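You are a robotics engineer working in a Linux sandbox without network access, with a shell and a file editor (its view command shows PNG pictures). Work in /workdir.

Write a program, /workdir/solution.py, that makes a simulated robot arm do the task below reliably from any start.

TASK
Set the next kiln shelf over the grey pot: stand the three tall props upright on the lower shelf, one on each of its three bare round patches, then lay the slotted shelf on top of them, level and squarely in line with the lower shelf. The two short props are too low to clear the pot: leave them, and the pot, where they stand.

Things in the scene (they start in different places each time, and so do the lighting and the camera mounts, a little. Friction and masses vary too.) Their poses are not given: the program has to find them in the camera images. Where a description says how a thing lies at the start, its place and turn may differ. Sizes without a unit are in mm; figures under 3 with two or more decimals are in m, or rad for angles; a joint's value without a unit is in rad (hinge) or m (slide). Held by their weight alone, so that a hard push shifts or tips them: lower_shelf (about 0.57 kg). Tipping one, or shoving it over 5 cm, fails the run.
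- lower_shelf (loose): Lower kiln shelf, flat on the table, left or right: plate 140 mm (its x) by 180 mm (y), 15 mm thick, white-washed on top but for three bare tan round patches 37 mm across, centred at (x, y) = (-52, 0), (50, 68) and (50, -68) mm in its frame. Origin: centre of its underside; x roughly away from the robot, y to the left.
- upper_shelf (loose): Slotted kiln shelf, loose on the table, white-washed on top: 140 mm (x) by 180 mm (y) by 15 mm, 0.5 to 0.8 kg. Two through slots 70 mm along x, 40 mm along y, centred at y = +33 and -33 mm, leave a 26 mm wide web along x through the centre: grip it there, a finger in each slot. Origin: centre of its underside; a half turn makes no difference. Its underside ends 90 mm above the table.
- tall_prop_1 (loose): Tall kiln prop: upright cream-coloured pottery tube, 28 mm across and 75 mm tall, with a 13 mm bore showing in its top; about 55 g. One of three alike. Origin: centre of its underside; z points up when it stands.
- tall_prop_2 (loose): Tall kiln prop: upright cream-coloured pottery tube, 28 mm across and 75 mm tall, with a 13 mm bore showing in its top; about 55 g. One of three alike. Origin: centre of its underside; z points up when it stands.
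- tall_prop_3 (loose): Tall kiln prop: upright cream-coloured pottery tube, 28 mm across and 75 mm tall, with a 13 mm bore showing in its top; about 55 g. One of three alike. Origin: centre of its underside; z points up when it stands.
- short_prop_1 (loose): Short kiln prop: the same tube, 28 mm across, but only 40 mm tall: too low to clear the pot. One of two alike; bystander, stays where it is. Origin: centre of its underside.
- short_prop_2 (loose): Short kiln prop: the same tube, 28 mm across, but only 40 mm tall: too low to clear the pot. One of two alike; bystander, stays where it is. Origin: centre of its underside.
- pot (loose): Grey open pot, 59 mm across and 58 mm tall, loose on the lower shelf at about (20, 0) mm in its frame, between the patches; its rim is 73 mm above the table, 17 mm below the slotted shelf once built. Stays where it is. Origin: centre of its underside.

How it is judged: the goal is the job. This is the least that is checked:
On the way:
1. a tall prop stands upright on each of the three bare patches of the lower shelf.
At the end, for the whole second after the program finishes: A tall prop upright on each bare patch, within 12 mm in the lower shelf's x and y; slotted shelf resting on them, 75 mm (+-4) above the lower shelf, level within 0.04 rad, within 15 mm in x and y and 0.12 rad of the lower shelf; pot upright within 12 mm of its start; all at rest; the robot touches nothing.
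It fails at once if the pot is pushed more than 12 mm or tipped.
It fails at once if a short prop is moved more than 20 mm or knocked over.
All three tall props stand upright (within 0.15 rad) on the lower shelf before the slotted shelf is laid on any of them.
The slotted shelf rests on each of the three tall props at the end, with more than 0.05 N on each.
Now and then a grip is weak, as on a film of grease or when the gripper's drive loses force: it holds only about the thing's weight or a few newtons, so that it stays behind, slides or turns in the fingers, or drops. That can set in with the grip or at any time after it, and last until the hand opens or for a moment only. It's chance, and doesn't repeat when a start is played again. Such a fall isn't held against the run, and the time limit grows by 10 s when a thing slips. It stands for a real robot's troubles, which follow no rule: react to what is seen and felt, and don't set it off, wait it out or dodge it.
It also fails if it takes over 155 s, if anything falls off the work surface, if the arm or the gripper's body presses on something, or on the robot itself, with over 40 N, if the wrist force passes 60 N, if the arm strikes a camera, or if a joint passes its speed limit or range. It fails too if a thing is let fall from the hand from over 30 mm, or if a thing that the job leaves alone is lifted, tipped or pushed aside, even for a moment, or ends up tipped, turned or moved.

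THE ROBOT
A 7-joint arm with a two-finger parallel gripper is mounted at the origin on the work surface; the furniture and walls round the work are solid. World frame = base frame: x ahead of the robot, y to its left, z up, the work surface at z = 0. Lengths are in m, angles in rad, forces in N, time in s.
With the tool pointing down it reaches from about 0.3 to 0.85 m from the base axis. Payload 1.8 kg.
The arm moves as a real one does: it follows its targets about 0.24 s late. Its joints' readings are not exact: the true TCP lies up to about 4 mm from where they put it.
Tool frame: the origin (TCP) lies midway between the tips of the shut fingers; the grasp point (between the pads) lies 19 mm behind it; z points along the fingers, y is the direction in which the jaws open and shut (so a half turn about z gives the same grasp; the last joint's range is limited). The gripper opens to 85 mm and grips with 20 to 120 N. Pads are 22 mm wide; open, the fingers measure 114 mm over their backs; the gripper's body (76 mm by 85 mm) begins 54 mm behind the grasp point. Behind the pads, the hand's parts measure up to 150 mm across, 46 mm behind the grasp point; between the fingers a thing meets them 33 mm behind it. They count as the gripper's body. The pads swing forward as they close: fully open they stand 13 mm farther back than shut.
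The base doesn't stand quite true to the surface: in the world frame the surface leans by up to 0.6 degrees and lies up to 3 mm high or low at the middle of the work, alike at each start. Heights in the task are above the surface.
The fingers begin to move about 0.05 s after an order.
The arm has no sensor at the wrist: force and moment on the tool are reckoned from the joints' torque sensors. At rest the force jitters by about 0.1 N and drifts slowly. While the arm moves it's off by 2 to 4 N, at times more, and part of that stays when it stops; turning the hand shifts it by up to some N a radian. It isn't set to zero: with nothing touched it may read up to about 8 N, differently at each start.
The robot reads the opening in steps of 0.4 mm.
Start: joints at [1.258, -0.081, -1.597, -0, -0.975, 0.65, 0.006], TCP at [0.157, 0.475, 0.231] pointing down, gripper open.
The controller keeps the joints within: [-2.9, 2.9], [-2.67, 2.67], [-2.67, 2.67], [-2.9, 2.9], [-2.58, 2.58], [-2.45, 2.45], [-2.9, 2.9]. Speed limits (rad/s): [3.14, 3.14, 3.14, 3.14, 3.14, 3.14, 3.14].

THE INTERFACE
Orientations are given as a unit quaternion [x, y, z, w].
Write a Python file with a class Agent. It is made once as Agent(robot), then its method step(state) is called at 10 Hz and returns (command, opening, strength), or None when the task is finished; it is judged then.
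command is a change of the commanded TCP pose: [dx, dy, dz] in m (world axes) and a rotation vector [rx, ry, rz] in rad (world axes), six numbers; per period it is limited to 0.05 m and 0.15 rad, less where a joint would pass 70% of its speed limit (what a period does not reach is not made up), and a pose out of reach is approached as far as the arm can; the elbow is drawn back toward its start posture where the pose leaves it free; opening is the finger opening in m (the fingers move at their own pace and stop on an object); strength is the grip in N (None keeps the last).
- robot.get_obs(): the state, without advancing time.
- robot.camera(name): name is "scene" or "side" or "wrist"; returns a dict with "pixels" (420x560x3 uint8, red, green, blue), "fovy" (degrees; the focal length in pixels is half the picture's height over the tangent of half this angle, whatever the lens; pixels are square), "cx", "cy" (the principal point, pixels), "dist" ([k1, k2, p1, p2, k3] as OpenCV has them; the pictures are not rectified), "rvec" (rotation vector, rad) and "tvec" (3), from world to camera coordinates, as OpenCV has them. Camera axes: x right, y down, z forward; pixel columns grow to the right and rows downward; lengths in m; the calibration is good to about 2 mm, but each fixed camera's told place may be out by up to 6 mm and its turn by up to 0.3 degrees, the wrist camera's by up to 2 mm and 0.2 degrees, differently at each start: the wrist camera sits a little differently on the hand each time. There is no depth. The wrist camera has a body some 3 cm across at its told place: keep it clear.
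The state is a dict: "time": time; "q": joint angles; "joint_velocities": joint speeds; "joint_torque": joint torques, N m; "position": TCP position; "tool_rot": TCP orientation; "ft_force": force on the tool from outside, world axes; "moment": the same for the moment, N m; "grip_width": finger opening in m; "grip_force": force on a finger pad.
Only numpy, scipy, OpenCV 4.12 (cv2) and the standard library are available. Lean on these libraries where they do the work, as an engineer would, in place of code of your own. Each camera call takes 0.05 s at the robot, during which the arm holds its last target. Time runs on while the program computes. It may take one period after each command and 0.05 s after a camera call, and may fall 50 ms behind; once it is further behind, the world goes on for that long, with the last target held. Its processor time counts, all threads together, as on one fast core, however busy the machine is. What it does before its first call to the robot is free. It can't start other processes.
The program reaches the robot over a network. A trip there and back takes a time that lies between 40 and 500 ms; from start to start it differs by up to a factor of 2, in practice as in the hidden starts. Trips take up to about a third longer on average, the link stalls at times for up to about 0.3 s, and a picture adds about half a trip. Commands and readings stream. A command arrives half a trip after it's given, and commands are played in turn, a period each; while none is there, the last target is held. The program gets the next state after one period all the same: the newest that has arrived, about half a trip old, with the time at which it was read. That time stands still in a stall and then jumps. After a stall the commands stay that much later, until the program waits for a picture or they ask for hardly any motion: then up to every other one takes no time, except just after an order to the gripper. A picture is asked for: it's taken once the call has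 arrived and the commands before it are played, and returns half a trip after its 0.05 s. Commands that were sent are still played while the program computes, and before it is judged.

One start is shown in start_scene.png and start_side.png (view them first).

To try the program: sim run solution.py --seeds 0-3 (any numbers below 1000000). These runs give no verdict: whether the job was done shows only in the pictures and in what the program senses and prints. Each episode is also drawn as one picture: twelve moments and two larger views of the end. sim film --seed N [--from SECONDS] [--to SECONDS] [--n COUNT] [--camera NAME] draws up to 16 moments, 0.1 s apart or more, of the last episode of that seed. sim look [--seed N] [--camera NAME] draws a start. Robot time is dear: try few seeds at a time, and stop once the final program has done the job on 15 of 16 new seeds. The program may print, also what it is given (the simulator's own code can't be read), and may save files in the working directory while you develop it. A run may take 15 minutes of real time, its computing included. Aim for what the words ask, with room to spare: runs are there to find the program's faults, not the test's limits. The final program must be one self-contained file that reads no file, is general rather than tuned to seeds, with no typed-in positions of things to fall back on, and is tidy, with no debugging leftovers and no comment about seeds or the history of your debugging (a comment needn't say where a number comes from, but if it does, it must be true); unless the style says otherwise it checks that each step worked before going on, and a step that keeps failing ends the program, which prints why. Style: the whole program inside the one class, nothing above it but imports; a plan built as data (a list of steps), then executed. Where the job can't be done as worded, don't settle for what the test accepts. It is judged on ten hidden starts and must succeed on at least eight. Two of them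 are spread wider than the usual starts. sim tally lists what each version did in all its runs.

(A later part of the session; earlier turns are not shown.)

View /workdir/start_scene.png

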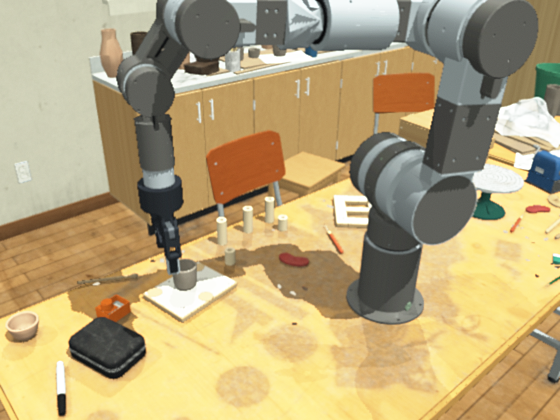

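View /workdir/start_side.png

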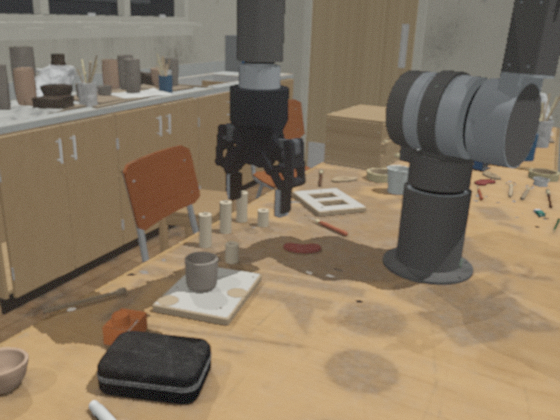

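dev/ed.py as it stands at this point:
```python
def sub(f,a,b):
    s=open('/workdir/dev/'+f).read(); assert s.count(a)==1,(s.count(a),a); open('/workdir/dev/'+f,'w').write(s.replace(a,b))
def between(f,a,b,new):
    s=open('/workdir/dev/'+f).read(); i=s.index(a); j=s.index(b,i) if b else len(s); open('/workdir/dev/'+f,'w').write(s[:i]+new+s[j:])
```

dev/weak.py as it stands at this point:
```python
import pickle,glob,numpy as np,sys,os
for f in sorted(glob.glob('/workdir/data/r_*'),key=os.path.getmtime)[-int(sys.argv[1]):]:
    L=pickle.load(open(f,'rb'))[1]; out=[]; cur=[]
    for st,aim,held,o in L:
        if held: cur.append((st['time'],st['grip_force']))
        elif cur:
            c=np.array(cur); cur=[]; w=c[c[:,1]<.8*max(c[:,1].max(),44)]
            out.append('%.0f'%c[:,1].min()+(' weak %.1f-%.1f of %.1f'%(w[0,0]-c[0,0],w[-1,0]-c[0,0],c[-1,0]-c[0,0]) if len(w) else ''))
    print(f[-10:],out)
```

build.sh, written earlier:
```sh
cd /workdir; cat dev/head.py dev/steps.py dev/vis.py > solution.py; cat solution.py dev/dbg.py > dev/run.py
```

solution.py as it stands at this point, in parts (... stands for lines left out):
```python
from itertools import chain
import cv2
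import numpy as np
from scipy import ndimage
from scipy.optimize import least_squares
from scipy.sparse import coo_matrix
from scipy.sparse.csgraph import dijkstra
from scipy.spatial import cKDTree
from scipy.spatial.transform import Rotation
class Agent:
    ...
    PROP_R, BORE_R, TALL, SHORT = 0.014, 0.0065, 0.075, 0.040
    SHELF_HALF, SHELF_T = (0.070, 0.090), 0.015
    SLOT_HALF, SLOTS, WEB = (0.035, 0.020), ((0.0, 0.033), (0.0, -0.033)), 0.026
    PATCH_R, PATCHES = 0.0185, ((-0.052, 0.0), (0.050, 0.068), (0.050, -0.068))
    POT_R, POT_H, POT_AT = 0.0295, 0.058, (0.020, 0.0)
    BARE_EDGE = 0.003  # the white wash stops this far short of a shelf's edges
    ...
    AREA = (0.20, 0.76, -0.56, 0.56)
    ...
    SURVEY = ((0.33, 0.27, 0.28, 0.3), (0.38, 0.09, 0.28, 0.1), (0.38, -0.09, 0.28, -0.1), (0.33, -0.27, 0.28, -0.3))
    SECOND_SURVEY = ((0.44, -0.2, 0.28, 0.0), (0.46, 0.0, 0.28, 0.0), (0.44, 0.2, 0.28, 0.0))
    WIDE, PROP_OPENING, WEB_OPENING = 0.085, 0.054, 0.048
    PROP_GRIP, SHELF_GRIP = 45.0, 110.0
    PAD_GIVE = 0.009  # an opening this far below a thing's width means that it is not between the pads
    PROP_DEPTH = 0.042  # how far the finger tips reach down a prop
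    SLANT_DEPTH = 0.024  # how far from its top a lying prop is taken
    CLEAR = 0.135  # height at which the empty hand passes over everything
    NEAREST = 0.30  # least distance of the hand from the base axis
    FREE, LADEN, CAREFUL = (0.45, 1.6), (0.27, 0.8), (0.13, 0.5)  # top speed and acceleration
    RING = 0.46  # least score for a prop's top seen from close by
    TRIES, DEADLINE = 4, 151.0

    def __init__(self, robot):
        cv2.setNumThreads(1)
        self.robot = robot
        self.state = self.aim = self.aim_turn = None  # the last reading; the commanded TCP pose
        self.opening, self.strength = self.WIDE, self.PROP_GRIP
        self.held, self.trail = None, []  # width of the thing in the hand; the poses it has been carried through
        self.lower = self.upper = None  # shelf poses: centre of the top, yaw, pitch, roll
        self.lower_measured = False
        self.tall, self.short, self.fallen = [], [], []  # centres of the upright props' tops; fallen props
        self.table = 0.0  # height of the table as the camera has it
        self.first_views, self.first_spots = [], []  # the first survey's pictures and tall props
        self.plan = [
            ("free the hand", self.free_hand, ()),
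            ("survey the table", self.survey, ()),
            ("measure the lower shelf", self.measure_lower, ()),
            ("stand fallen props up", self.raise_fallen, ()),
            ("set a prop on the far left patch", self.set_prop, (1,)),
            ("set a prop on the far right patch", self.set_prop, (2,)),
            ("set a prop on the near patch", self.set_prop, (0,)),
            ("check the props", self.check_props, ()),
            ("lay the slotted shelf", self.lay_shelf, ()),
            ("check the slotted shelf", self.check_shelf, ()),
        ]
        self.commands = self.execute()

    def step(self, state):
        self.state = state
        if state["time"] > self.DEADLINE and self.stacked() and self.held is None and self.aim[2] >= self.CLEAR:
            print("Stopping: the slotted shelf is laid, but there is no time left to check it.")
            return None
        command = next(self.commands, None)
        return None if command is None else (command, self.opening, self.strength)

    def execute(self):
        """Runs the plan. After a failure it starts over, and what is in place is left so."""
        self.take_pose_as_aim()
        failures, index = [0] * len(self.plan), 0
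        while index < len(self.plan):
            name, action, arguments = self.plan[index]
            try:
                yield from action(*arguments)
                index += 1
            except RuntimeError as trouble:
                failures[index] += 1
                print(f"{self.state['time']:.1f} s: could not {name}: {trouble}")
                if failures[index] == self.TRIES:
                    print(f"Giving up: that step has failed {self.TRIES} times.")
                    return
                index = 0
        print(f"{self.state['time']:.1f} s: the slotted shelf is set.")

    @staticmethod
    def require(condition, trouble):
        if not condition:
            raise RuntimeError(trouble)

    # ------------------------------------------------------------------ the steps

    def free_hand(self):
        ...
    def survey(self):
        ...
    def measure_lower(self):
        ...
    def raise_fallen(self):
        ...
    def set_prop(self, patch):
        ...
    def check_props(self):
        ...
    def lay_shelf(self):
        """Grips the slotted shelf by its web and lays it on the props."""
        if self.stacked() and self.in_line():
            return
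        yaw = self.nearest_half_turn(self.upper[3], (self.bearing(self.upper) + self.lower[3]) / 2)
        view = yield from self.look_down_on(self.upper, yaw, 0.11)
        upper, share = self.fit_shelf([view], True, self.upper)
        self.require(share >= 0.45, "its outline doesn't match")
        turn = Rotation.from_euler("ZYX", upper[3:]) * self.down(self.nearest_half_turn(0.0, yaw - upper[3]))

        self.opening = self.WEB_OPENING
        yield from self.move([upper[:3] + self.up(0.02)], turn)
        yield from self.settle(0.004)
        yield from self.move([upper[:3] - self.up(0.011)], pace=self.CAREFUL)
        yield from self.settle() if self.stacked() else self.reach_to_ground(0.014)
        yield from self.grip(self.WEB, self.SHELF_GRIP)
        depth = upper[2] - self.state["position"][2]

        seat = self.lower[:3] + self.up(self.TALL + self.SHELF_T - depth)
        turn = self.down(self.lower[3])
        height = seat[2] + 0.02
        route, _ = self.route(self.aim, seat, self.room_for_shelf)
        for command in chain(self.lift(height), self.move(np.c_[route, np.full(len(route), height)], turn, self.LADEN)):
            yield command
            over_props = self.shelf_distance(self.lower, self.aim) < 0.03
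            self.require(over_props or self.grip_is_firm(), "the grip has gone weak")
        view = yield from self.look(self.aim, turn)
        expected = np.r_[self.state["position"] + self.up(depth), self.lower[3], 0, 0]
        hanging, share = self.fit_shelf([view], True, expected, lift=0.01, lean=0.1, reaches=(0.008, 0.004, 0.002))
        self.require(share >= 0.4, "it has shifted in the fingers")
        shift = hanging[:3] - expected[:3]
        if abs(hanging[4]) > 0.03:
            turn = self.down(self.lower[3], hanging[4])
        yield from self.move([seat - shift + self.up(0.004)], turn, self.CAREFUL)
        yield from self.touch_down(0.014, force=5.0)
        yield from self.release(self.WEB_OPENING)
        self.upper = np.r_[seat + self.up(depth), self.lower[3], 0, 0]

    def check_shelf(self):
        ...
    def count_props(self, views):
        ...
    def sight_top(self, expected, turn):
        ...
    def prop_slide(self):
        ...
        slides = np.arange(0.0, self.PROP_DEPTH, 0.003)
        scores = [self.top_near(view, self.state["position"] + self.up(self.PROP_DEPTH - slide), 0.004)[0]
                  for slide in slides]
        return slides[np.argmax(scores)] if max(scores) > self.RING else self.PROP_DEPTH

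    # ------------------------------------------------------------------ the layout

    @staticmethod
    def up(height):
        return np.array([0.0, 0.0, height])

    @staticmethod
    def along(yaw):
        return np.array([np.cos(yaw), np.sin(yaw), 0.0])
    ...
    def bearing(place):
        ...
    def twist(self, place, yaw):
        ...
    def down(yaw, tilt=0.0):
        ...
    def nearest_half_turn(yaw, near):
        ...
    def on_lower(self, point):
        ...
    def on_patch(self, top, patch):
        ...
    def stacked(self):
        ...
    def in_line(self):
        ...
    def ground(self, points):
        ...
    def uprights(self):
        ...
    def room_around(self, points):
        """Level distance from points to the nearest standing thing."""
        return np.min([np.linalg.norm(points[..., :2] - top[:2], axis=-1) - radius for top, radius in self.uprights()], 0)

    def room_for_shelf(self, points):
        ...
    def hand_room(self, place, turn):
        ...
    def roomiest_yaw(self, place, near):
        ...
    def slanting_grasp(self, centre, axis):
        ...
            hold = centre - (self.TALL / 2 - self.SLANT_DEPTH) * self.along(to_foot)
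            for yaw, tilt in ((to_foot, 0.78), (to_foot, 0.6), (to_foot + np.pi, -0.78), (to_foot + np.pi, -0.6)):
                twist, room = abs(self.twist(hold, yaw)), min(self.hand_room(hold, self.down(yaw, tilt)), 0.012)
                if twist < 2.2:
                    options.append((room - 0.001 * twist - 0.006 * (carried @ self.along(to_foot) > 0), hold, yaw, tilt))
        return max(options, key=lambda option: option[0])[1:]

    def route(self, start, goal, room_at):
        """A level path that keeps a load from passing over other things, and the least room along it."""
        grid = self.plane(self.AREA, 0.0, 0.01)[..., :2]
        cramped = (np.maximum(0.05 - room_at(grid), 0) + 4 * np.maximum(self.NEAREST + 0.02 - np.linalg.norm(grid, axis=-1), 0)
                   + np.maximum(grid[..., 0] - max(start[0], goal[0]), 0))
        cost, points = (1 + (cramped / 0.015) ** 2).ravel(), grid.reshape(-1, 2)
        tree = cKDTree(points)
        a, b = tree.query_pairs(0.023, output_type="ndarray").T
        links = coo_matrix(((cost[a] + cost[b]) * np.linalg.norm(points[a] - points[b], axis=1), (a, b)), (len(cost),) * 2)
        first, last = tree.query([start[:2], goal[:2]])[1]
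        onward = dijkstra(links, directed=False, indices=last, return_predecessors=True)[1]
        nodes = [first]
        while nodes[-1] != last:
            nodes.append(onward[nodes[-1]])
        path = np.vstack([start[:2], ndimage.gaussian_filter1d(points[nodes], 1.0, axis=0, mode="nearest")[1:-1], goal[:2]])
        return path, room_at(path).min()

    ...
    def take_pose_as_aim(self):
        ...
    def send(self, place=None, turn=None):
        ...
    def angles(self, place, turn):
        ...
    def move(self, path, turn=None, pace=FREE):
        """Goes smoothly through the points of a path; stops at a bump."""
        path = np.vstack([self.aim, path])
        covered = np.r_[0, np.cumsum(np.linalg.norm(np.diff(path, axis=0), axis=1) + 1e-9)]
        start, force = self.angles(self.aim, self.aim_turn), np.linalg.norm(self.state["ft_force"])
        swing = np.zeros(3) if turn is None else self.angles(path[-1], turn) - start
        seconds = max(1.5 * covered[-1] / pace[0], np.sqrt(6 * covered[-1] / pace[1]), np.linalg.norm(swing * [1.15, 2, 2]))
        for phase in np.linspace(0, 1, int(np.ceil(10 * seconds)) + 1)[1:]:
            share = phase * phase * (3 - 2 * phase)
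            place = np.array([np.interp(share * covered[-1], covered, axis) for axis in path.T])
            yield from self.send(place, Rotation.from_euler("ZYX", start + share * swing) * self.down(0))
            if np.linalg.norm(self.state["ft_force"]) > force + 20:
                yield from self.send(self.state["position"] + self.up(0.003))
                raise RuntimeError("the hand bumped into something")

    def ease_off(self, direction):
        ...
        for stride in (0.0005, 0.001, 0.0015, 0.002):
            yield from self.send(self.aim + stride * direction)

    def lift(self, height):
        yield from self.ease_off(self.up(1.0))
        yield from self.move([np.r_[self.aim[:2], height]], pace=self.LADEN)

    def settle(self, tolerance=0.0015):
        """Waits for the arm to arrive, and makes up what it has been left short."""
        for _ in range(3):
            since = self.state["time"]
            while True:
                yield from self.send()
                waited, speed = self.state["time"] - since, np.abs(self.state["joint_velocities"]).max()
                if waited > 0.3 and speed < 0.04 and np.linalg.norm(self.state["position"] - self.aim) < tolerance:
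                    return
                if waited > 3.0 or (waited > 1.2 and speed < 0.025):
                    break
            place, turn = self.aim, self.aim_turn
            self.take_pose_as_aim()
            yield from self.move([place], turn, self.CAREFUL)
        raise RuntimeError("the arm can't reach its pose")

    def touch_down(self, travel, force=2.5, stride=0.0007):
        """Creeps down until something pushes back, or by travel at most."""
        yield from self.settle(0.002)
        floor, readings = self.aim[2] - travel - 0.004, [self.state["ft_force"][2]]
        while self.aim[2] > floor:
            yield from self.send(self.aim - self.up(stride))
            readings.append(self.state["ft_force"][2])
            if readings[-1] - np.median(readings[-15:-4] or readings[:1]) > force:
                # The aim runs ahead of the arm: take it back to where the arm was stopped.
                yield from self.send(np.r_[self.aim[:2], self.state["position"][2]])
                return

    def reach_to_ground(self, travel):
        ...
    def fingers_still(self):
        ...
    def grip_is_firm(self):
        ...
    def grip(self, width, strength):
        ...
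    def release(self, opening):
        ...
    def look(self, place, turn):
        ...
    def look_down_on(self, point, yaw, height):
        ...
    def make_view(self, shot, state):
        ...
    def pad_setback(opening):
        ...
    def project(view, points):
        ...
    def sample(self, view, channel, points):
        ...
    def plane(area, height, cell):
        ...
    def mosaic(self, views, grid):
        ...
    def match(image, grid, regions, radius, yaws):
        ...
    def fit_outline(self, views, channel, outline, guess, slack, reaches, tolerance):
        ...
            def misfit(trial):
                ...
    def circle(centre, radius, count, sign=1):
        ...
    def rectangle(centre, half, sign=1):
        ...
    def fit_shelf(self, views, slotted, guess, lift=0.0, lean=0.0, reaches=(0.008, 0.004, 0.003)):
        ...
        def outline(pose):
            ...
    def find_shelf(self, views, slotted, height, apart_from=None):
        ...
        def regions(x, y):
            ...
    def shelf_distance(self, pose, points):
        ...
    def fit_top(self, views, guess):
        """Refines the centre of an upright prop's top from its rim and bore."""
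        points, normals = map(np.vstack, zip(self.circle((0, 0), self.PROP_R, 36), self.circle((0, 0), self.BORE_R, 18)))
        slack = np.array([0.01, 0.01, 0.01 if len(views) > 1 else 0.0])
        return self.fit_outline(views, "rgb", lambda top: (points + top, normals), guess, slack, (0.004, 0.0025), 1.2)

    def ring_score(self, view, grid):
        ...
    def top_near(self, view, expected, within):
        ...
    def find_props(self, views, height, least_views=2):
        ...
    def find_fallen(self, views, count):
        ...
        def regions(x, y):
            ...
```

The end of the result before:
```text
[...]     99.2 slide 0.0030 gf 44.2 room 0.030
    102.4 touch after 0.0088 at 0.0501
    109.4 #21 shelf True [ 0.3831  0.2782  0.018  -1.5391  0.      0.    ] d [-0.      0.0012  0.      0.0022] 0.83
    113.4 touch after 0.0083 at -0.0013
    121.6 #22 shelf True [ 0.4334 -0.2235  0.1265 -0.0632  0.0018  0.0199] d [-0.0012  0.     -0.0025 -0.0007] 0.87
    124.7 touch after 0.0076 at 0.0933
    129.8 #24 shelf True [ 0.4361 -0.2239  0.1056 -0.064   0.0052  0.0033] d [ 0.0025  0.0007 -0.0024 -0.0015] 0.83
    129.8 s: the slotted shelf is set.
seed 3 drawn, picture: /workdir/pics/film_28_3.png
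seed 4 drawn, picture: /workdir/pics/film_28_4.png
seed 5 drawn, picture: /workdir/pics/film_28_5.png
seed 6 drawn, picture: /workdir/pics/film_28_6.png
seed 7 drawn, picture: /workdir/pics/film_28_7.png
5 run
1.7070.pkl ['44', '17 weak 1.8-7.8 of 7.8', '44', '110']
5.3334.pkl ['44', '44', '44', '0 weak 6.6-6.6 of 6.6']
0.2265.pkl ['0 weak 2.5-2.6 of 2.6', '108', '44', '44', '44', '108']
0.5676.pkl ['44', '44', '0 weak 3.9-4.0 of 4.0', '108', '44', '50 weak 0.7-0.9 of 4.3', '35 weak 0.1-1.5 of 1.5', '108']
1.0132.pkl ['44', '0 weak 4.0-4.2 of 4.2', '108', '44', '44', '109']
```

```bash
cd /workdir/dev; python3 - <<'E'
from ed import *
between('head.py',"    def execute(self):","    @staticmethod\n    def require",'''    def execute(self):
        """Runs the plan. After a failure it starts over, and what is already in place is left so."""
        self.take_pose_as_aim()
        to_do, failed = list(self.plan), []
        while to_do:
            name, action, arguments = to_do[0]
            try:
                yield from action(*arguments)
                to_do.pop(0)
            except RuntimeError as trouble:
                failed.append(name)
                print(f"{self.state['time']:.1f} s: could not {name}: {trouble}")
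                if failed.count(name) == self.TRIES:
                    print(f"Giving up: that step has failed {self.TRIES} times.")
                    return
                to_do = self.plan[:1] + (to_do if isinstance(trouble, self.WeakGrip) else self.plan[1:])
        print(f"{self.state['time']:.1f} s: the slotted shelf is set.")

''')
sub('head.py',"    def __init__",'''    class WeakGrip(RuntimeError):
        """Nothing has fallen: once the load is put back, the same step can be tried again."""

    def __init__''')
sub('steps.py',"""            self.require(over_props or self.grip_is_firm(), "the grip has gone weak")
""","""            if not over_props and not self.grip_is_firm():
                raise self.WeakGrip("the grip has gone weak")
""")
E
cd ..; sh dev/build.sh; python3 -m pyflakes solution.py; awk 'length>120' solution.py | wc -l; sed -n 1,330p solution.py
```

View /workdir/pics/film_28_6.png

```text
12
from itertools import chain

import cv2
import numpy as np
from scipy import ndimage
from scipy.optimize import least_squares
from scipy.sparse import coo_matrix
from scipy.sparse.csgraph import dijkstra
from scipy.spatial import cKDTree
from scipy.spatial.transform import Rotation


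class Agent:
    """Stands three tall props on the lower kiln shelf and lays the slotted shelf on them."""

    # The things, in metres.
    PROP_R, BORE_R, TALL, SHORT = 0.014, 0.0065, 0.075, 0.040
    SHELF_HALF, SHELF_T = (0.070, 0.090), 0.015
    SLOT_HALF, SLOTS, WEB = (0.035, 0.020), ((0.0, 0.033), (0.0, -0.033)), 0.026
    PATCH_R, PATCHES = 0.0185, ((-0.052, 0.0), (0.050, 0.068), (0.050, -0.068))
    POT_R, POT_H, POT_AT = 0.0295, 0.058, (0.020, 0.0)
    BARE_EDGE = 0.003  # the white wash stops this far short of a shelf's edges
    # The part of the table that is searched: x from, x to, y from, y to.
    AREA = (0.20, 0.76, -0.56, 0.56)
    # Hand poses (x, y, z, yaw) from which the wrist camera covers that part.
    SURVEY = ((0.33, 0.27, 0.28, 0.3), (0.38, 0.09, 0.28, 0.1), (0.38, -0.09, 0.28, -0.1), (0.33, -0.27, 0.28, -0.3))
    SECOND_SURVEY = ((0.44, -0.2, 0.28, 0.0), (0.46, 0.0, 0.28, 0.0), (0.44, 0.2, 0.28, 0.0))

    WIDE, PROP_OPENING, WEB_OPENING = 0.085, 0.054, 0.048
    PROP_GRIP, SHELF_GRIP = 45.0, 110.0
    PAD_GIVE = 0.009  # an opening this far below a thing's width means that it is not between the pads
    PROP_DEPTH = 0.042  # how far the finger tips reach down a prop
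    SLANT_DEPTH = 0.024  # how far from its top a lying prop is taken
    CLEAR = 0.135  # height at which the empty hand passes over everything
    NEAREST = 0.30  # least distance of the hand from the base axis
    FREE, LADEN, CAREFUL = (0.45, 1.6), (0.27, 0.8), (0.13, 0.5)  # top speed and acceleration
    RING = 0.46  # least score for a prop's top seen from close by
    TRIES, DEADLINE = 4, 151.0

    class WeakGrip(RuntimeError):
        """Nothing has fallen: once the load is put back, the same step can be tried again."""

    def __init__(self, robot):
        cv2.setNumThreads(1)
        self.robot = robot
        self.state = self.aim = self.aim_turn = None  # the last reading; the commanded TCP pose
        self.opening, self.strength = self.WIDE, self.PROP_GRIP
        self.held, self.trail = None, []  # width of the thing in the hand; the poses it has been carried through
        self.lower = self.upper = None  # shelf poses: centre of the top, yaw, pitch, roll
        self.lower_measured = False
        self.tall, self.short, self.fallen = [], [], []  # centres of the upright props' tops; fallen props
        self.table = 0.0  # height of the table as the camera has it
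        self.first_views, self.first_spots = [], []  # the first survey's pictures and tall props
        self.plan = [
            ("free the hand", self.free_hand, ()),
            ("survey the table", self.survey, ()),
            ("measure the lower shelf", self.measure_lower, ()),
            ("stand fallen props up", self.raise_fallen, ()),
            ("set a prop on the far left patch", self.set_prop, (1,)),
            ("set a prop on the far right patch", self.set_prop, (2,)),
            ("set a prop on the near patch", self.set_prop, (0,)),
            ("check the props", self.check_props, ()),
            ("lay the slotted shelf", self.lay_shelf, ()),
            ("check the slotted shelf", self.check_shelf, ()),
        ]
        self.commands = self.execute()

    def step(self, state):
        self.state = state
        if state["time"] > self.DEADLINE and self.stacked() and self.held is None and self.aim[2] >= self.CLEAR:
            print("Stopping: the slotted shelf is laid, but there is no time left to check it.")
            return None
        command = next(self.commands, None)
        return None if command is None else (command, self.opening, self.strength)

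    def execute(self):
        """Runs the plan. After a failure it starts over, and what is already in place is left so."""
        self.take_pose_as_aim()
        to_do, failed = list(self.plan), []
        while to_do:
            name, action, arguments = to_do[0]
            try:
                yield from action(*arguments)
                to_do.pop(0)
            except RuntimeError as trouble:
                failed.append(name)
                print(f"{self.state['time']:.1f} s: could not {name}: {trouble}")
                if failed.count(name) == self.TRIES:
                    print(f"Giving up: that step has failed {self.TRIES} times.")
                    return
                to_do = self.plan[:1] + (to_do if isinstance(trouble, self.WeakGrip) else self.plan[1:])
        print(f"{self.state['time']:.1f} s: the slotted shelf is set.")

    @staticmethod
    def require(condition, trouble):
        if not condition:
            raise RuntimeError(trouble)

    # ------------------------------------------------------------------ the steps

    def free_hand(self):
        """Takes whatever is still held back to where it came from, and raises the open hand."""
        if self.held is not None:
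            start, turn = self.trail[0]
            may_have_slid = self.SHELF_T if self.held == self.WEB else self.PROP_DEPTH
            yield from self.move([np.r_[place[:2], self.aim[2]] for place, _ in self.trail[::-1]], turn, self.LADEN)
            yield from self.move([start + self.up(min(may_have_slid, self.aim[2] - start[2]))], pace=self.CAREFUL)
            yield from self.touch_down(may_have_slid)
            yield from self.release(self.WEB_OPENING)
        if self.aim[2] < self.CLEAR:
            yield from self.lift(self.CLEAR)
        self.opening = self.WIDE

    def survey(self):
        """Finds both shelves and all props."""
        views = [None] * len(self.SURVEY)
        for index in range(len(views))[::1 if self.aim[1] > 0 else -1]:
            *place, yaw = self.SURVEY[index]
            views[index] = yield from self.look(place, self.down(yaw, 0.15))
        self.first_views = self.first_views or views
        upper, share = self.find_shelf(views, True, self.table + self.SHELF_T)
        if share < 0.55 and self.lower is not None:
            upper, share = self.find_shelf(views, True, self.lower[2] + self.TALL + self.SHELF_T)
        self.require(share >= 0.55, "the slotted shelf is not to be seen lying flat")
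        self.upper = upper
        if self.stacked():
            return
        lower, share = self.find_shelf(views, False, self.table + self.SHELF_T, apart_from=upper)
        self.require(share >= 0.4, "the lower shelf is not to be seen")
        if self.lower is None or np.linalg.norm((lower - self.lower)[:2]) > 0.003 or abs(lower[3] - self.lower[3]) > 0.02:
            self.lower, self.lower_measured = lower, False
            self.table = lower[2] - self.SHELF_T
        self.count_props(views)
        if len(self.tall + self.fallen) < 3 or len(self.short) < 2:
            for *place, yaw in self.SECOND_SURVEY:
                views.append((yield from self.look(place, self.down(yaw, 0.15))))
            self.count_props(views)
        self.require(len(self.tall + self.fallen) == 3, f"{len(self.tall + self.fallen)} tall props are to be seen")

    def measure_lower(self):
        """Takes a closer look at the lower shelf."""
        if self.lower_measured:
            return
        view = yield from self.look_down_on(self.lower, self.lower[3], 0.15)
        lower, share = self.fit_shelf([view], False, self.lower)
        self.require(share >= 0.35, "its outline doesn't match")
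        self.lower, self.lower_measured = lower, True

    def raise_fallen(self):
        """Takes each lying prop with a slanting hand, swings it upright and stands it where a prop first stood."""
        while self.fallen:
            hold, yaw, tilt = self.slanting_grasp(*self.fallen.pop())
            turn = self.down(yaw, tilt)
            self.require(self.hand_room(hold, turn) > 0.001, "there is no room for the hand")
            inset = self.up(0.007)  # the pads cross the prop's axis this far behind the TCP
            grasp = hold + turn.apply(inset)
            self.opening = self.PROP_OPENING
            yield from self.move([np.r_[grasp[:2], self.CLEAR]], turn)
            yield from self.settle(0.003)
            yield from self.move([grasp + self.up(0.014)], pace=self.CAREFUL)
            yield from self.reach_to_ground(0.025)
            yield from self.grip(2 * self.PROP_R, self.SHELF_GRIP)

            tilt -= np.copysign(np.pi / 2, tilt)
            stands = [(np.r_[spot[:2], self.table + self.TALL - self.SLANT_DEPTH], twist)
                      for spot in self.first_spots if self.room_around(spot) > 0.035 for twist in np.arange(-3, 4) * 0.3]
            self.require(stands, "there is no free place to stand it")
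            stand, twist = max(stands, key=lambda option: -0.002 * abs(option[1]) + min(
                self.hand_room(option[0], self.down(self.bearing(option[0]) + option[1], tilt)), 0.02))
            turn = self.down(self.bearing(stand) + twist, tilt)
            seat = stand + turn.apply(inset)
            yield from self.lift(seat[2] + self.TALL + 0.035)
            route, _ = self.route(self.aim, seat, self.room_around)
            yield from self.move(np.c_[route, np.full(len(route), self.aim[2])], turn, self.LADEN)
            yield from self.settle(0.004)
            yield from self.move([seat + self.up(0.012)], pace=self.CAREFUL)
            yield from self.touch_down(0.022)
            yield from self.release(self.PROP_OPENING)
            self.tall.append((yield from self.sight_top(stand + self.up(self.SLANT_DEPTH), self.down(self.bearing(stand)))))

    def set_prop(self, patch):
        """Brings the nearest spare tall prop to a patch."""
        if self.stacked() or any(self.on_patch(top, patch) for top in self.tall):
            return
        goal = self.on_lower(self.PATCHES[patch])
        spare = [top for top in self.tall if not any(self.on_patch(top, other) for other in range(3))]
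        top = min(spare, key=lambda top: np.linalg.norm(top - goal))
        self.tall = [other for other in self.tall if other is not top]
        seat = goal + self.up(self.TALL - self.PROP_DEPTH)
        set_yaw = self.roomiest_yaw(seat, self.lower[3])
        turn = self.down(self.roomiest_yaw(top - self.up(self.PROP_DEPTH), set_yaw))

        self.opening = self.PROP_OPENING
        top = yield from self.sight_top(top, turn)
        grasp = top - self.up(self.PROP_DEPTH)
        yield from self.move([top + self.up(0.035), grasp], pace=self.CAREFUL)
        yield from self.settle()
        yield from self.grip(2 * self.PROP_R, self.PROP_GRIP)

        route, room = self.route(grasp, seat, lambda points: self.room_around(points) - self.PROP_R)
        height = seat[2] + (0.05 if room > 0.022 else self.TALL + 0.02)
        yield from self.lift(height)
        yield from self.move(np.c_[route, np.full(len(route), height)], self.down(set_yaw), self.LADEN)
        slid = yield from self.prop_slide()
        yield from self.move([seat + self.up(slid + 0.005)], pace=self.CAREFUL)
        # In a weak grip the prop gives way unfelt, so it is the camera that says whether it stands.
        yield from self.touch_down(slid + 0.009)
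        yield from self.release(self.PROP_OPENING)
        top = yield from self.sight_top(goal + self.up(self.TALL), self.aim_turn)
        self.tall.append(top)
        self.require(self.on_patch(top, patch), "the prop stands off its patch")

    def check_props(self):
        """Sees that a prop stands on each patch, with shelf and props in the same picture."""
        if self.stacked():
            return
        view = yield from self.look_down_on(self.lower, self.lower[3], 0.17)
        lower, share = self.fit_shelf([view], False, self.lower)
        self.require(share >= 0.3, "the lower shelf has moved")
        self.lower = lower
        for patch, centre in enumerate(self.PATCHES):
            expected = self.on_lower(centre) + self.up(self.TALL)
            score, top = self.top_near(view, expected, 0.02)
            if score < self.RING:
                top = yield from self.sight_top(expected, self.aim_turn)
            self.require(self.on_patch(top, patch), "a prop stands off its patch")

    def lay_shelf(self):
        """Grips the slotted shelf by its web and lays it on the props."""
        if self.stacked() and self.in_line():
            return
        yaw = self.nearest_half_turn(self.upper[3], (self.bearing(self.upper) + self.lower[3]) / 2)
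        view = yield from self.look_down_on(self.upper, yaw, 0.11)
        upper, share = self.fit_shelf([view], True, self.upper)
        self.require(share >= 0.45, "its outline doesn't match")
        turn = Rotation.from_euler("ZYX", upper[3:]) * self.down(self.nearest_half_turn(0.0, yaw - upper[3]))

        self.opening = self.WEB_OPENING
        yield from self.move([upper[:3] + self.up(0.02)], turn)
        yield from self.settle(0.004)
        yield from self.move([upper[:3] - self.up(0.011)], pace=self.CAREFUL)
        yield from self.settle() if self.stacked() else self.reach_to_ground(0.014)
        yield from self.grip(self.WEB, self.SHELF_GRIP)
        depth = upper[2] - self.state["position"][2]

        seat = self.lower[:3] + self.up(self.TALL + self.SHELF_T - depth)
        turn = self.down(self.lower[3])
        height = seat[2] + 0.02
        route, _ = self.route(self.aim, seat, self.room_for_shelf)
        for command in chain(self.lift(height), self.move(np.c_[route, np.full(len(route), height)], turn, self.LADEN)):
            yield command
            over_props = self.shelf_distance(self.lower, self.aim) < 0.03
            if not over_props and not self.grip_is_firm():
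                raise self.WeakGrip("the grip has gone weak")
        view = yield from self.look(self.aim, turn)
        expected = np.r_[self.state["position"] + self.up(depth), self.lower[3], 0, 0]
        hanging, share = self.fit_shelf([view], True, expected, lift=0.01, lean=0.1, reaches=(0.008, 0.004, 0.002))
        self.require(share >= 0.4, "it has shifted in the fingers")
        shift = hanging[:3] - expected[:3]
        if abs(hanging[4]) > 0.03:
            turn = self.down(self.lower[3], hanging[4])
        yield from self.move([seat - shift + self.up(0.004)], turn, self.CAREFUL)
        yield from self.touch_down(0.014, force=5.0)
        yield from self.release(self.WEB_OPENING)
        self.upper = np.r_[seat + self.up(depth), self.lower[3], 0, 0]

    def check_shelf(self):
        """Sees from two sides that the slotted shelf lies level, at its height and in line."""
        views = []
        for side in (-0.07, 0.07):
            above = self.on_lower((0.0, side)) + self.up(self.TALL + self.SHELF_T)
            views.append((yield from self.look_down_on(above, self.lower[3], 0.13)))
        self.upper, share = self.fit_shelf(views, True, self.upper, lift=0.01, lean=0.1)
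        self.require(share >= 0.5, "it isn't where it was laid")
        self.require(abs(self.upper[2] - self.lower[2] - self.TALL - self.SHELF_T) < 0.005, "it lies at the wrong height")
        self.require(np.hypot(*self.upper[4:]) < 0.04, "it isn't level")
        self.require(self.in_line(), "it is out of line")

    # ------------------------------------------------------------------ parts of steps

    def count_props(self, views):
        """Lists the props, and takes the table's height from the standing ones."""
        self.short = self.find_props(views, self.table + self.SHORT)
        self.tall = self.find_props(views, self.table + self.TALL)
        if self.short or self.tall:
            self.table = np.mean([top[2] - self.SHORT for top in self.short] + [top[2] - self.TALL for top in self.tall])
        self.lower[2] = self.table + self.SHELF_T
        if self.upper[2] < self.lower[2] + 0.004:
            self.upper[2] = self.lower[2]
        self.fallen = []
        if not self.trail:
            self.first_spots = list(self.tall)
        elif len(self.tall) < 3:
            self.tall += [top for top in self.find_props(views, self.lower[2] + self.TALL, least_views=1)
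                          if self.shelf_distance(self.lower, top) < -0.005]
            self.fallen = self.find_fallen(views, 3 - len(self.tall))

    def sight_top(self, expected, turn):
        """Where a standing prop's top is, seen from just above; further looks move the hand's shadow."""
        above = np.r_[expected[:2], self.CLEAR]
        for place in (above, above + turn.apply([0.0, 0.1, -0.05]), above + turn.apply([0.0, -0.1, -0.05])):
            score, top = self.top_near((yield from self.look(place, turn)), expected, 0.02)
            if score > self.RING:
                return top
        raise RuntimeError("no prop stands where one should")

    def prop_slide(self):
        """How far the held prop has slid down between the pads; the most it can have if its top is not seen."""
        view = yield from self.look(self.aim, self.aim_turn)
        slides = np.arange(0.0, self.PROP_DEPTH, 0.003)
        scores = [self.top_near(view, self.state["position"] + self.up(self.PROP_DEPTH - slide), 0.004)[0]
                  for slide in slides]
        return slides[np.argmax(scores)] if max(scores) > self.RING else self.PROP_DEPTH

    # ------------------------------------------------------------------ the layout

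    @staticmethod
    def up(height):
        return np.array([0.0, 0.0, height])

    @staticmethod
    def along(yaw):
        return np.array([np.cos(yaw), np.sin(yaw), 0.0])

    @staticmethod
    def bearing(place):
        return np.arctan2(place[1], place[0])

    def twist(self, place, yaw):
        """About how far the last joint is turned when the hand has this yaw here."""
```

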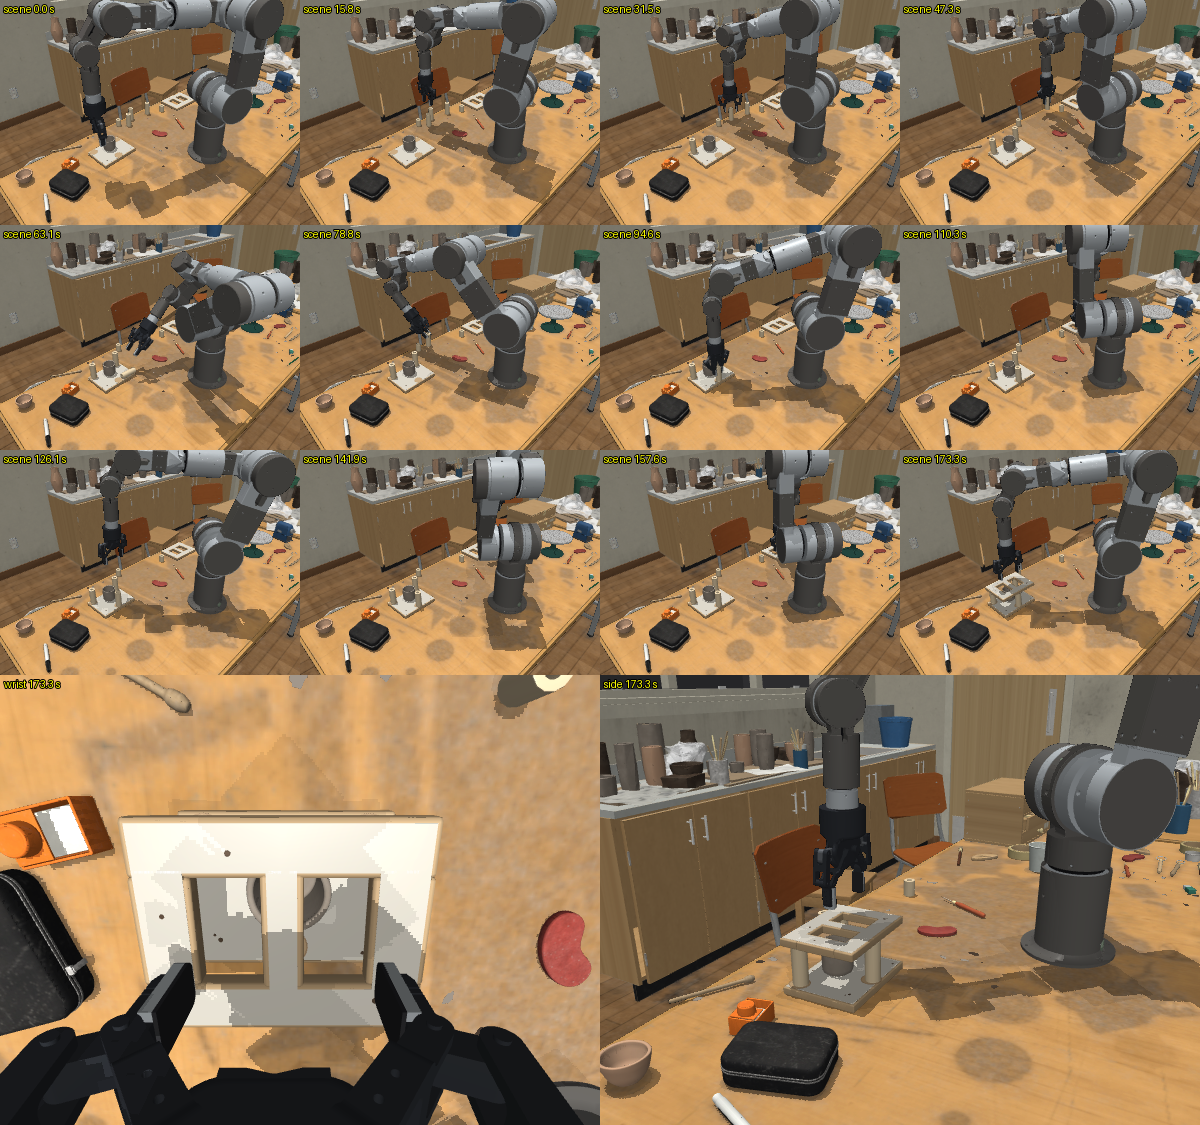

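```bash
cd /workdir/dev; python3 - <<'E'
from ed import *
sub('steps.py',"""            yield from self.move([np.r_[place[:2], self.aim[2]] for""","""            highest = max(place[2] for place, _ in self.trail)
            if highest > self.aim[2] + 0.005:
                yield from self.lift(highest)
            yield from self.move([np.r_[place[:2], self.aim[2]] for""")
sub('steps.py','self.aim_turn), np.linalg.norm(self.state["ft_force"])','self.aim_turn), np.array(self.state["ft_force"])')
sub('steps.py','np.linalg.norm(self.state["ft_force"]) > force + 20','np.linalg.norm(self.state["ft_force"] - force) > 25')
sub('steps.py',"""        if self.lower is None or np.linalg.norm((lower - self.lower)[:2]) > 0.003 or abs(lower[3] - self.lower[3]) > 0.02:""",
"""        if self.lower is None or np.any(np.abs(lower - self.lower)[[0, 1, 3]] > [0.003, 0.003, 0.02]):""")
between('steps.py',"            stands = [","            seat = stand +","            stand, turn = self.standing_place(tilt)\n")
sub('steps.py',"            tilt -= np.copysign(np.pi / 2, tilt)\n            stand, turn = self.standing_place(tilt)","            stand, turn = self.standing_place(tilt - np.copysign(np.pi / 2, tilt))")
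sub('steps.py',"    def route(self",'''    def standing_place(self, tilt):
        """Point and turn at which a hand with this tilt has the most room to stand a prop on the table."""
        options = []
        for spot in self.first_spots:
            if self.room_around(spot) > 0.035:
                stand = np.r_[spot[:2], self.table + self.TALL - self.SLANT_DEPTH]
                for twist in np.linspace(-0.9, 0.9, 7):
                    turn = self.down(self.bearing(stand) + twist, tilt)
                    options.append((min(self.hand_room(stand, turn), 0.02) - 0.002 * abs(twist), stand, turn))
        self.require(options, "there is no free place to stand it")
        return max(options, key=lambda option: option[0])[1:]

    def route(self''')
sub('steps.py',"""            self.tall.append((yield from self.sight_top(stand + self.up(self.SLANT_DEPTH), self.down(self.bearing(stand)))))
""","""            top = yield from self.sight_top(stand + self.up(self.SLANT_DEPTH), self.down(self.bearing(stand)))
            self.tall.append(top)
""")
sub('steps.py',"""        for command in chain(self.lift(height), self.move(np.c_[route, np.full(len(route), height)], turn, self.LADEN)):""","""        for command in self.carry(route, height, turn):""")
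sub('steps.py',"""        yield from self.lift(height)
        yield from self.move(np.c_[route, np.full(len(route), height)], self.down(set_yaw), self.LADEN)
""","""        yield from self.carry(route, height, self.down(set_yaw))
""")
sub('steps.py',"""            yield from self.lift(seat[2] + self.TALL + 0.035)
""","")
sub('steps.py',"""self.move(np.c_[route, np.full(len(route), self.aim[2])], turn, self.LADEN)""","self.carry(route, seat[2] + self.TALL + 0.035, turn)")
sub('steps.py',"    def settle(",'''    def carry(self, route, height, turn):
        yield from self.lift(height)
        yield from self.move(np.c_[route, np.full(len(route), height)], turn, self.LADEN)

    def settle(''')
sub('head.py',"from itertools import chain\n\n","")
sub('steps.py',"""        self.require(abs(self.upper[2] - self.lower[2] - self.TALL - self.SHELF_T) < 0.005, "it lies""","""        gap = self.upper[2] - self.SHELF_T - self.lower[2]
        self.require(abs(gap - self.TALL) < 0.006, "it lies""")
sub('steps.py',"""        return np.min([np.linalg.norm(points[..., :2] - top[:2], axis=-1) - radius for top, radius in self.uprights()], 0)""","""        return np.min([np.linalg.norm(points[..., :2] - top[:2], axis=-1) - radius
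                       for top, radius in self.uprights()], 0)""")
sub('steps.py',"""        links = coo_matrix(((cost[a] + cost[b]) * np.linalg.norm(points[a] - points[b], axis=1), (a, b)), (len(cost),) * 2)""","""        lengths = np.linalg.norm(points[a] - points[b], axis=1)
        links = coo_matrix(((cost[a] + cost[b]) * lengths, (a, b)), (len(cost), len(cost)))""")
sub('steps.py',"""np.sqrt(6 * covered[-1] / pace[1]), np.linalg""","""np.sqrt(6 * covered[-1] / pace[1]),
                      np.linalg""")
sub('vis.py',"""        points, normals = map(np.vstack, zip(self.circle((0, 0), self.PROP_R, 36), self.circle((0, 0), self.BORE_R, 18)))""","""        rim, bore = self.circle((0, 0), self.PROP_R, 36), self.circle((0, 0), self.BORE_R, 18)
        points, normals = map(np.vstack, zip(rim, bore))""")
sub('steps.py',"or by travel at most.","or until the arm has gone by about travel.")
E
cd ..; sh dev/build.sh; awk 'length>120' solution.py; (cat dev/run.py dev/drop.py; echo "    DROP={'5.3334':(4,5.3)}") > dev/rund.py; sim run dev/rund.py --seeds 4 | tail -18;  sim run dev/run.py --seeds 8-11 | grep -vE " top |shelf False|drawn"; python3 dev/weak.py 4
```

```text
            self.table = np.mean([top[2] - self.SHORT for top in self.short] + [top[2] - self.TALL for top in self.tall])
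                    options.append((room - 0.001 * twist - 0.006 * (carried @ self.along(to_foot) > 0), hold, yaw, tilt))
        cramped = (np.maximum(0.05 - room_at(grid), 0) + 4 * np.maximum(self.NEAREST + 0.02 - np.linalg.norm(grid, axis=-1), 0)
        path = np.vstack([start[:2], ndimage.gaussian_filter1d(points[nodes], 1.0, axis=0, mode="nearest")[1:-1], goal[:2]])
    56.6 top [0.3178 0.2566 0.0906] d [0.001 0.   ] 0.66
    56.6 top [0.4277 0.3068 0.0906] d [ 0.    -0.002] 0.73
    56.6 top [0.4096 0.1763 0.0906] d [0.002 0.002] 0.7
    59.2 #15 shelf True [ 0.3822 -0.2852  0.0156 -1.3652  0.      0.    ] d [-0.0023 -0.0016  0.     -0.0042] 0.91
    63.1 touch after 0.0067 at -0.0021
    70.5 #16 shelf True [ 0.3677  0.249   0.1229 -0.1432  0.0057 -0.0204] d [-0.0006  0.0004 -0.0027  0.0049] 0.85
    70.6 DROP at [0.3683 0.2487 0.1125]
    70.7 DROP at [0.3683 0.2487 0.1125]
    70.8 DROP at [0.3683 0.2488 0.1125]
    71.3 s: could not lay the slotted shelf: it slipped out of the fingers
    79.4 #20 shelf True [ 0.2954  0.498   0.0174 -1.3877  0.      0.    ] d [0.0034 0.002  0.0018 0.0958] 0.18
    79.4 #20 shelf True [ 0.2956  0.5007  0.016  -1.3434 -0.0655  0.0369] d [ 0.0001  0.0027 -0.0013  0.0443] 0.22
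    79.4 #20 shelf True [ 0.3683  0.2528  0.1057 -0.1314  0.      0.    ] d [ 0.0003 -0.0032  0.0001 -0.0441] 1.0
    79.4 #20 shelf True [ 0.3683  0.2528  0.1058 -0.1326  0.     -0.0108] d [ 0.      0.      0.0001 -0.0012] 1.0
    84.1 #22 shelf True [ 0.3683  0.2521  0.1041 -0.1316  0.0131 -0.0098] d [ 0.     -0.0006 -0.0016 -0.0003] 0.96
    84.1 s: the slotted shelf is set.
seed 4 drawn, picture: /workdir/pics/film_29_4.png
1 run
seed 8: ran (77.9 s, 0.68 s of it while the program computed)
  peaks (forces smoothed over 0.04 s; joint_speed as a share of its limit): {'wrist_N': 18.78, 'joint_speed': 0.53}
  printed:
    key 0.5391
    8.4 #3 shelf True [ 0.3412 -0.2878  0.0203 -0.4881  0.      0.    ] d [0.0012 0.0002 0.0053 0.0354] 0.99
    19.9 slide 0.0030 gf 44.2 room 0.031
    22.8 touch after 0.0075 at 0.0515
    33.9 slide 0.0060 gf 44.2 room 0.031
    37.0 touch after 0.0104 at 0.0516
    48.2 slide 0.0030 gf 44.2 room 0.029
    51.0 touch after 0.0073 at 0.0517
    57.6 #15 shelf True [ 0.3409 -0.2888  0.018  -0.4922  0.      0.    ] d [-0.0003 -0.001   0.     -0.0041] 0.78
    61.8 touch after 0.0092 at -0.0022
    69.3 #16 shelf True [0.4054 0.3027 0.1247 0.2729 0.0081 0.0125] d [-0.0005 -0.0005 -0.0033  0.001 ] 0.88
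    71.7 touch after 0.0069 at 0.0930
    76.5 #18 shelf True [ 0.4074  0.3043  0.1062  0.2763  0.0171 -0.0049] d [ 0.0013  0.0009 -0.0018  0.0044] 0.96
    76.5 s: the slotted shelf is set.
seed 9: ran (82.49 s, 1.07 s of it while the program computed)
  peaks (forces smoothed over 0.04 s; joint_speed as a share of its limit): {'wrist_N': 18.37, 'joint_speed': 0.5}
  printed:
    key 1.2638
    8.8 #3 shelf True [ 0.4091  0.256   0.0191 -3.0341  0.      0.    ] d [0.0011 0.     0.0041 0.0202] 1.0
    19.8 slide 0.0060 gf 44.2 room 0.031
    23.2 touch after 0.0112 at 0.0506
    35.9 slide 0.0030 gf 44.2 room 0.030
    38.9 touch after 0.0078 at 0.0510
    50.6 slide 0.0030 gf 44.2 room 0.023
    53.7 touch after 0.0080 at 0.0508
    60.4 #15 shelf True [ 0.409   0.2564  0.0178 -3.0338  0.      0.    ] d [-0.0002  0.0004  0.      0.0004] 0.85
    64.5 touch after 0.0084 at -0.0016
    73.0 #16 shelf True [ 0.4064 -0.2633  0.1267  0.2726  0.0026 -0.0166] d [-0.0017 -0.0004 -0.0021  0.0013] 0.86
    75.9 touch after 0.0070 at 0.0933
    81.0 #18 shelf True [ 0.4099 -0.2636  0.1055  0.2708  0.0102 -0.0018] d [ 0.0028  0.0001 -0.0023 -0.0005] 0.93
    81.0 s: the slotted shelf is set.
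seed 10: ran (80.61 s, 1.18 s of it while the program computed)
  peaks (forces smoothed over 0.04 s; joint_speed as a share of its limit): {'wrist_N': 21.4, 'joint_speed': 0.54}
  printed:
    key 1.8888
    8.8 #3 shelf True [ 0.3446 -0.2818  0.0176 -1.1198  0.      0.    ] d [ 0.0006 -0.0018  0.0026  0.0146] 1.0
    21.2 slide 0.0030 gf 44.2 room 0.028
    24.2 touch after 0.0080 at 0.0500
    35.1 slide 0.0030 gf 44.2 room 0.031
    38.0 touch after 0.0077 at 0.0503
    49.7 slide 0.0030 gf 44.2 room 0.031
    53.0 touch after 0.0078 at 0.0502
    59.6 #15 shelf True [ 0.3446 -0.283   0.017  -1.1217  0.      0.    ] d [ 0.     -0.0012  0.     -0.0019] 0.81
    63.7 touch after 0.0081 at -0.0021
    71.3 #16 shelf True [ 0.4076  0.2106  0.1234 -0.1059  0.0061  0.0118] d [-0.0011  0.0005 -0.0036  0.0002] 0.86
    73.9 touch after 0.0074 at 0.0928
    79.1 #18 shelf True [ 0.4115  0.2108  0.105  -0.106   0.0195  0.0059] d [ 0.0025  0.0007 -0.0019  0.0001] 0.92
    79.1 s: the slotted shelf is set.
seed 11: ran (76.28 s, 1.05 s of it while the program computed)
  peaks (forces smoothed over 0.04 s; joint_speed as a share of its limit): {'wrist_N': 15.56, 'joint_speed': 0.67}
  printed:
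    key 2.5432
    7.9 #3 shelf True [ 0.3302 -0.2786  0.0195 -2.4134  0.      0.    ] d [-0.0018  0.0014  0.0045  0.03  ] 1.0
    20.4 slide 0.0060 gf 44.2 room 0.025
    23.4 touch after 0.0102 at 0.0510
    34.1 slide 0.0060 gf 44.2 room 0.030
    37.3 touch after 0.0108 at 0.0505
    48.2 slide 0.0030 gf 44.2 room 0.029
    51.0 touch after 0.0075 at 0.0508
    57.2 #15 shelf True [ 0.3315 -0.2776  0.0173 -2.4144  0.      0.    ] d [ 0.0013  0.001   0.     -0.0009] 0.9
    61.0 touch after 0.0082 at -0.0020
    67.9 #16 shelf True [ 0.3752  0.1879  0.1239 -0.1777  0.0018 -0.0106] d [-0.0011  0.     -0.0034  0.0033] 0.84
    70.3 touch after 0.0070 at 0.0930
    74.9 #18 shelf True [ 0.378   0.1861  0.1052 -0.1795  0.0228 -0.0087] d [ 0.0011 -0.0017 -0.002   0.0015] 0.97
    74.9 s: the slotted shelf is set.
4 run
2.5432.pkl ['44', '44', '44', '110']
1.8888.pkl ['44', '44', '44', '109']
1.2638.pkl ['44', '44', '44', '110']
0.5391.pkl ['44', '44', '44', '108']
```

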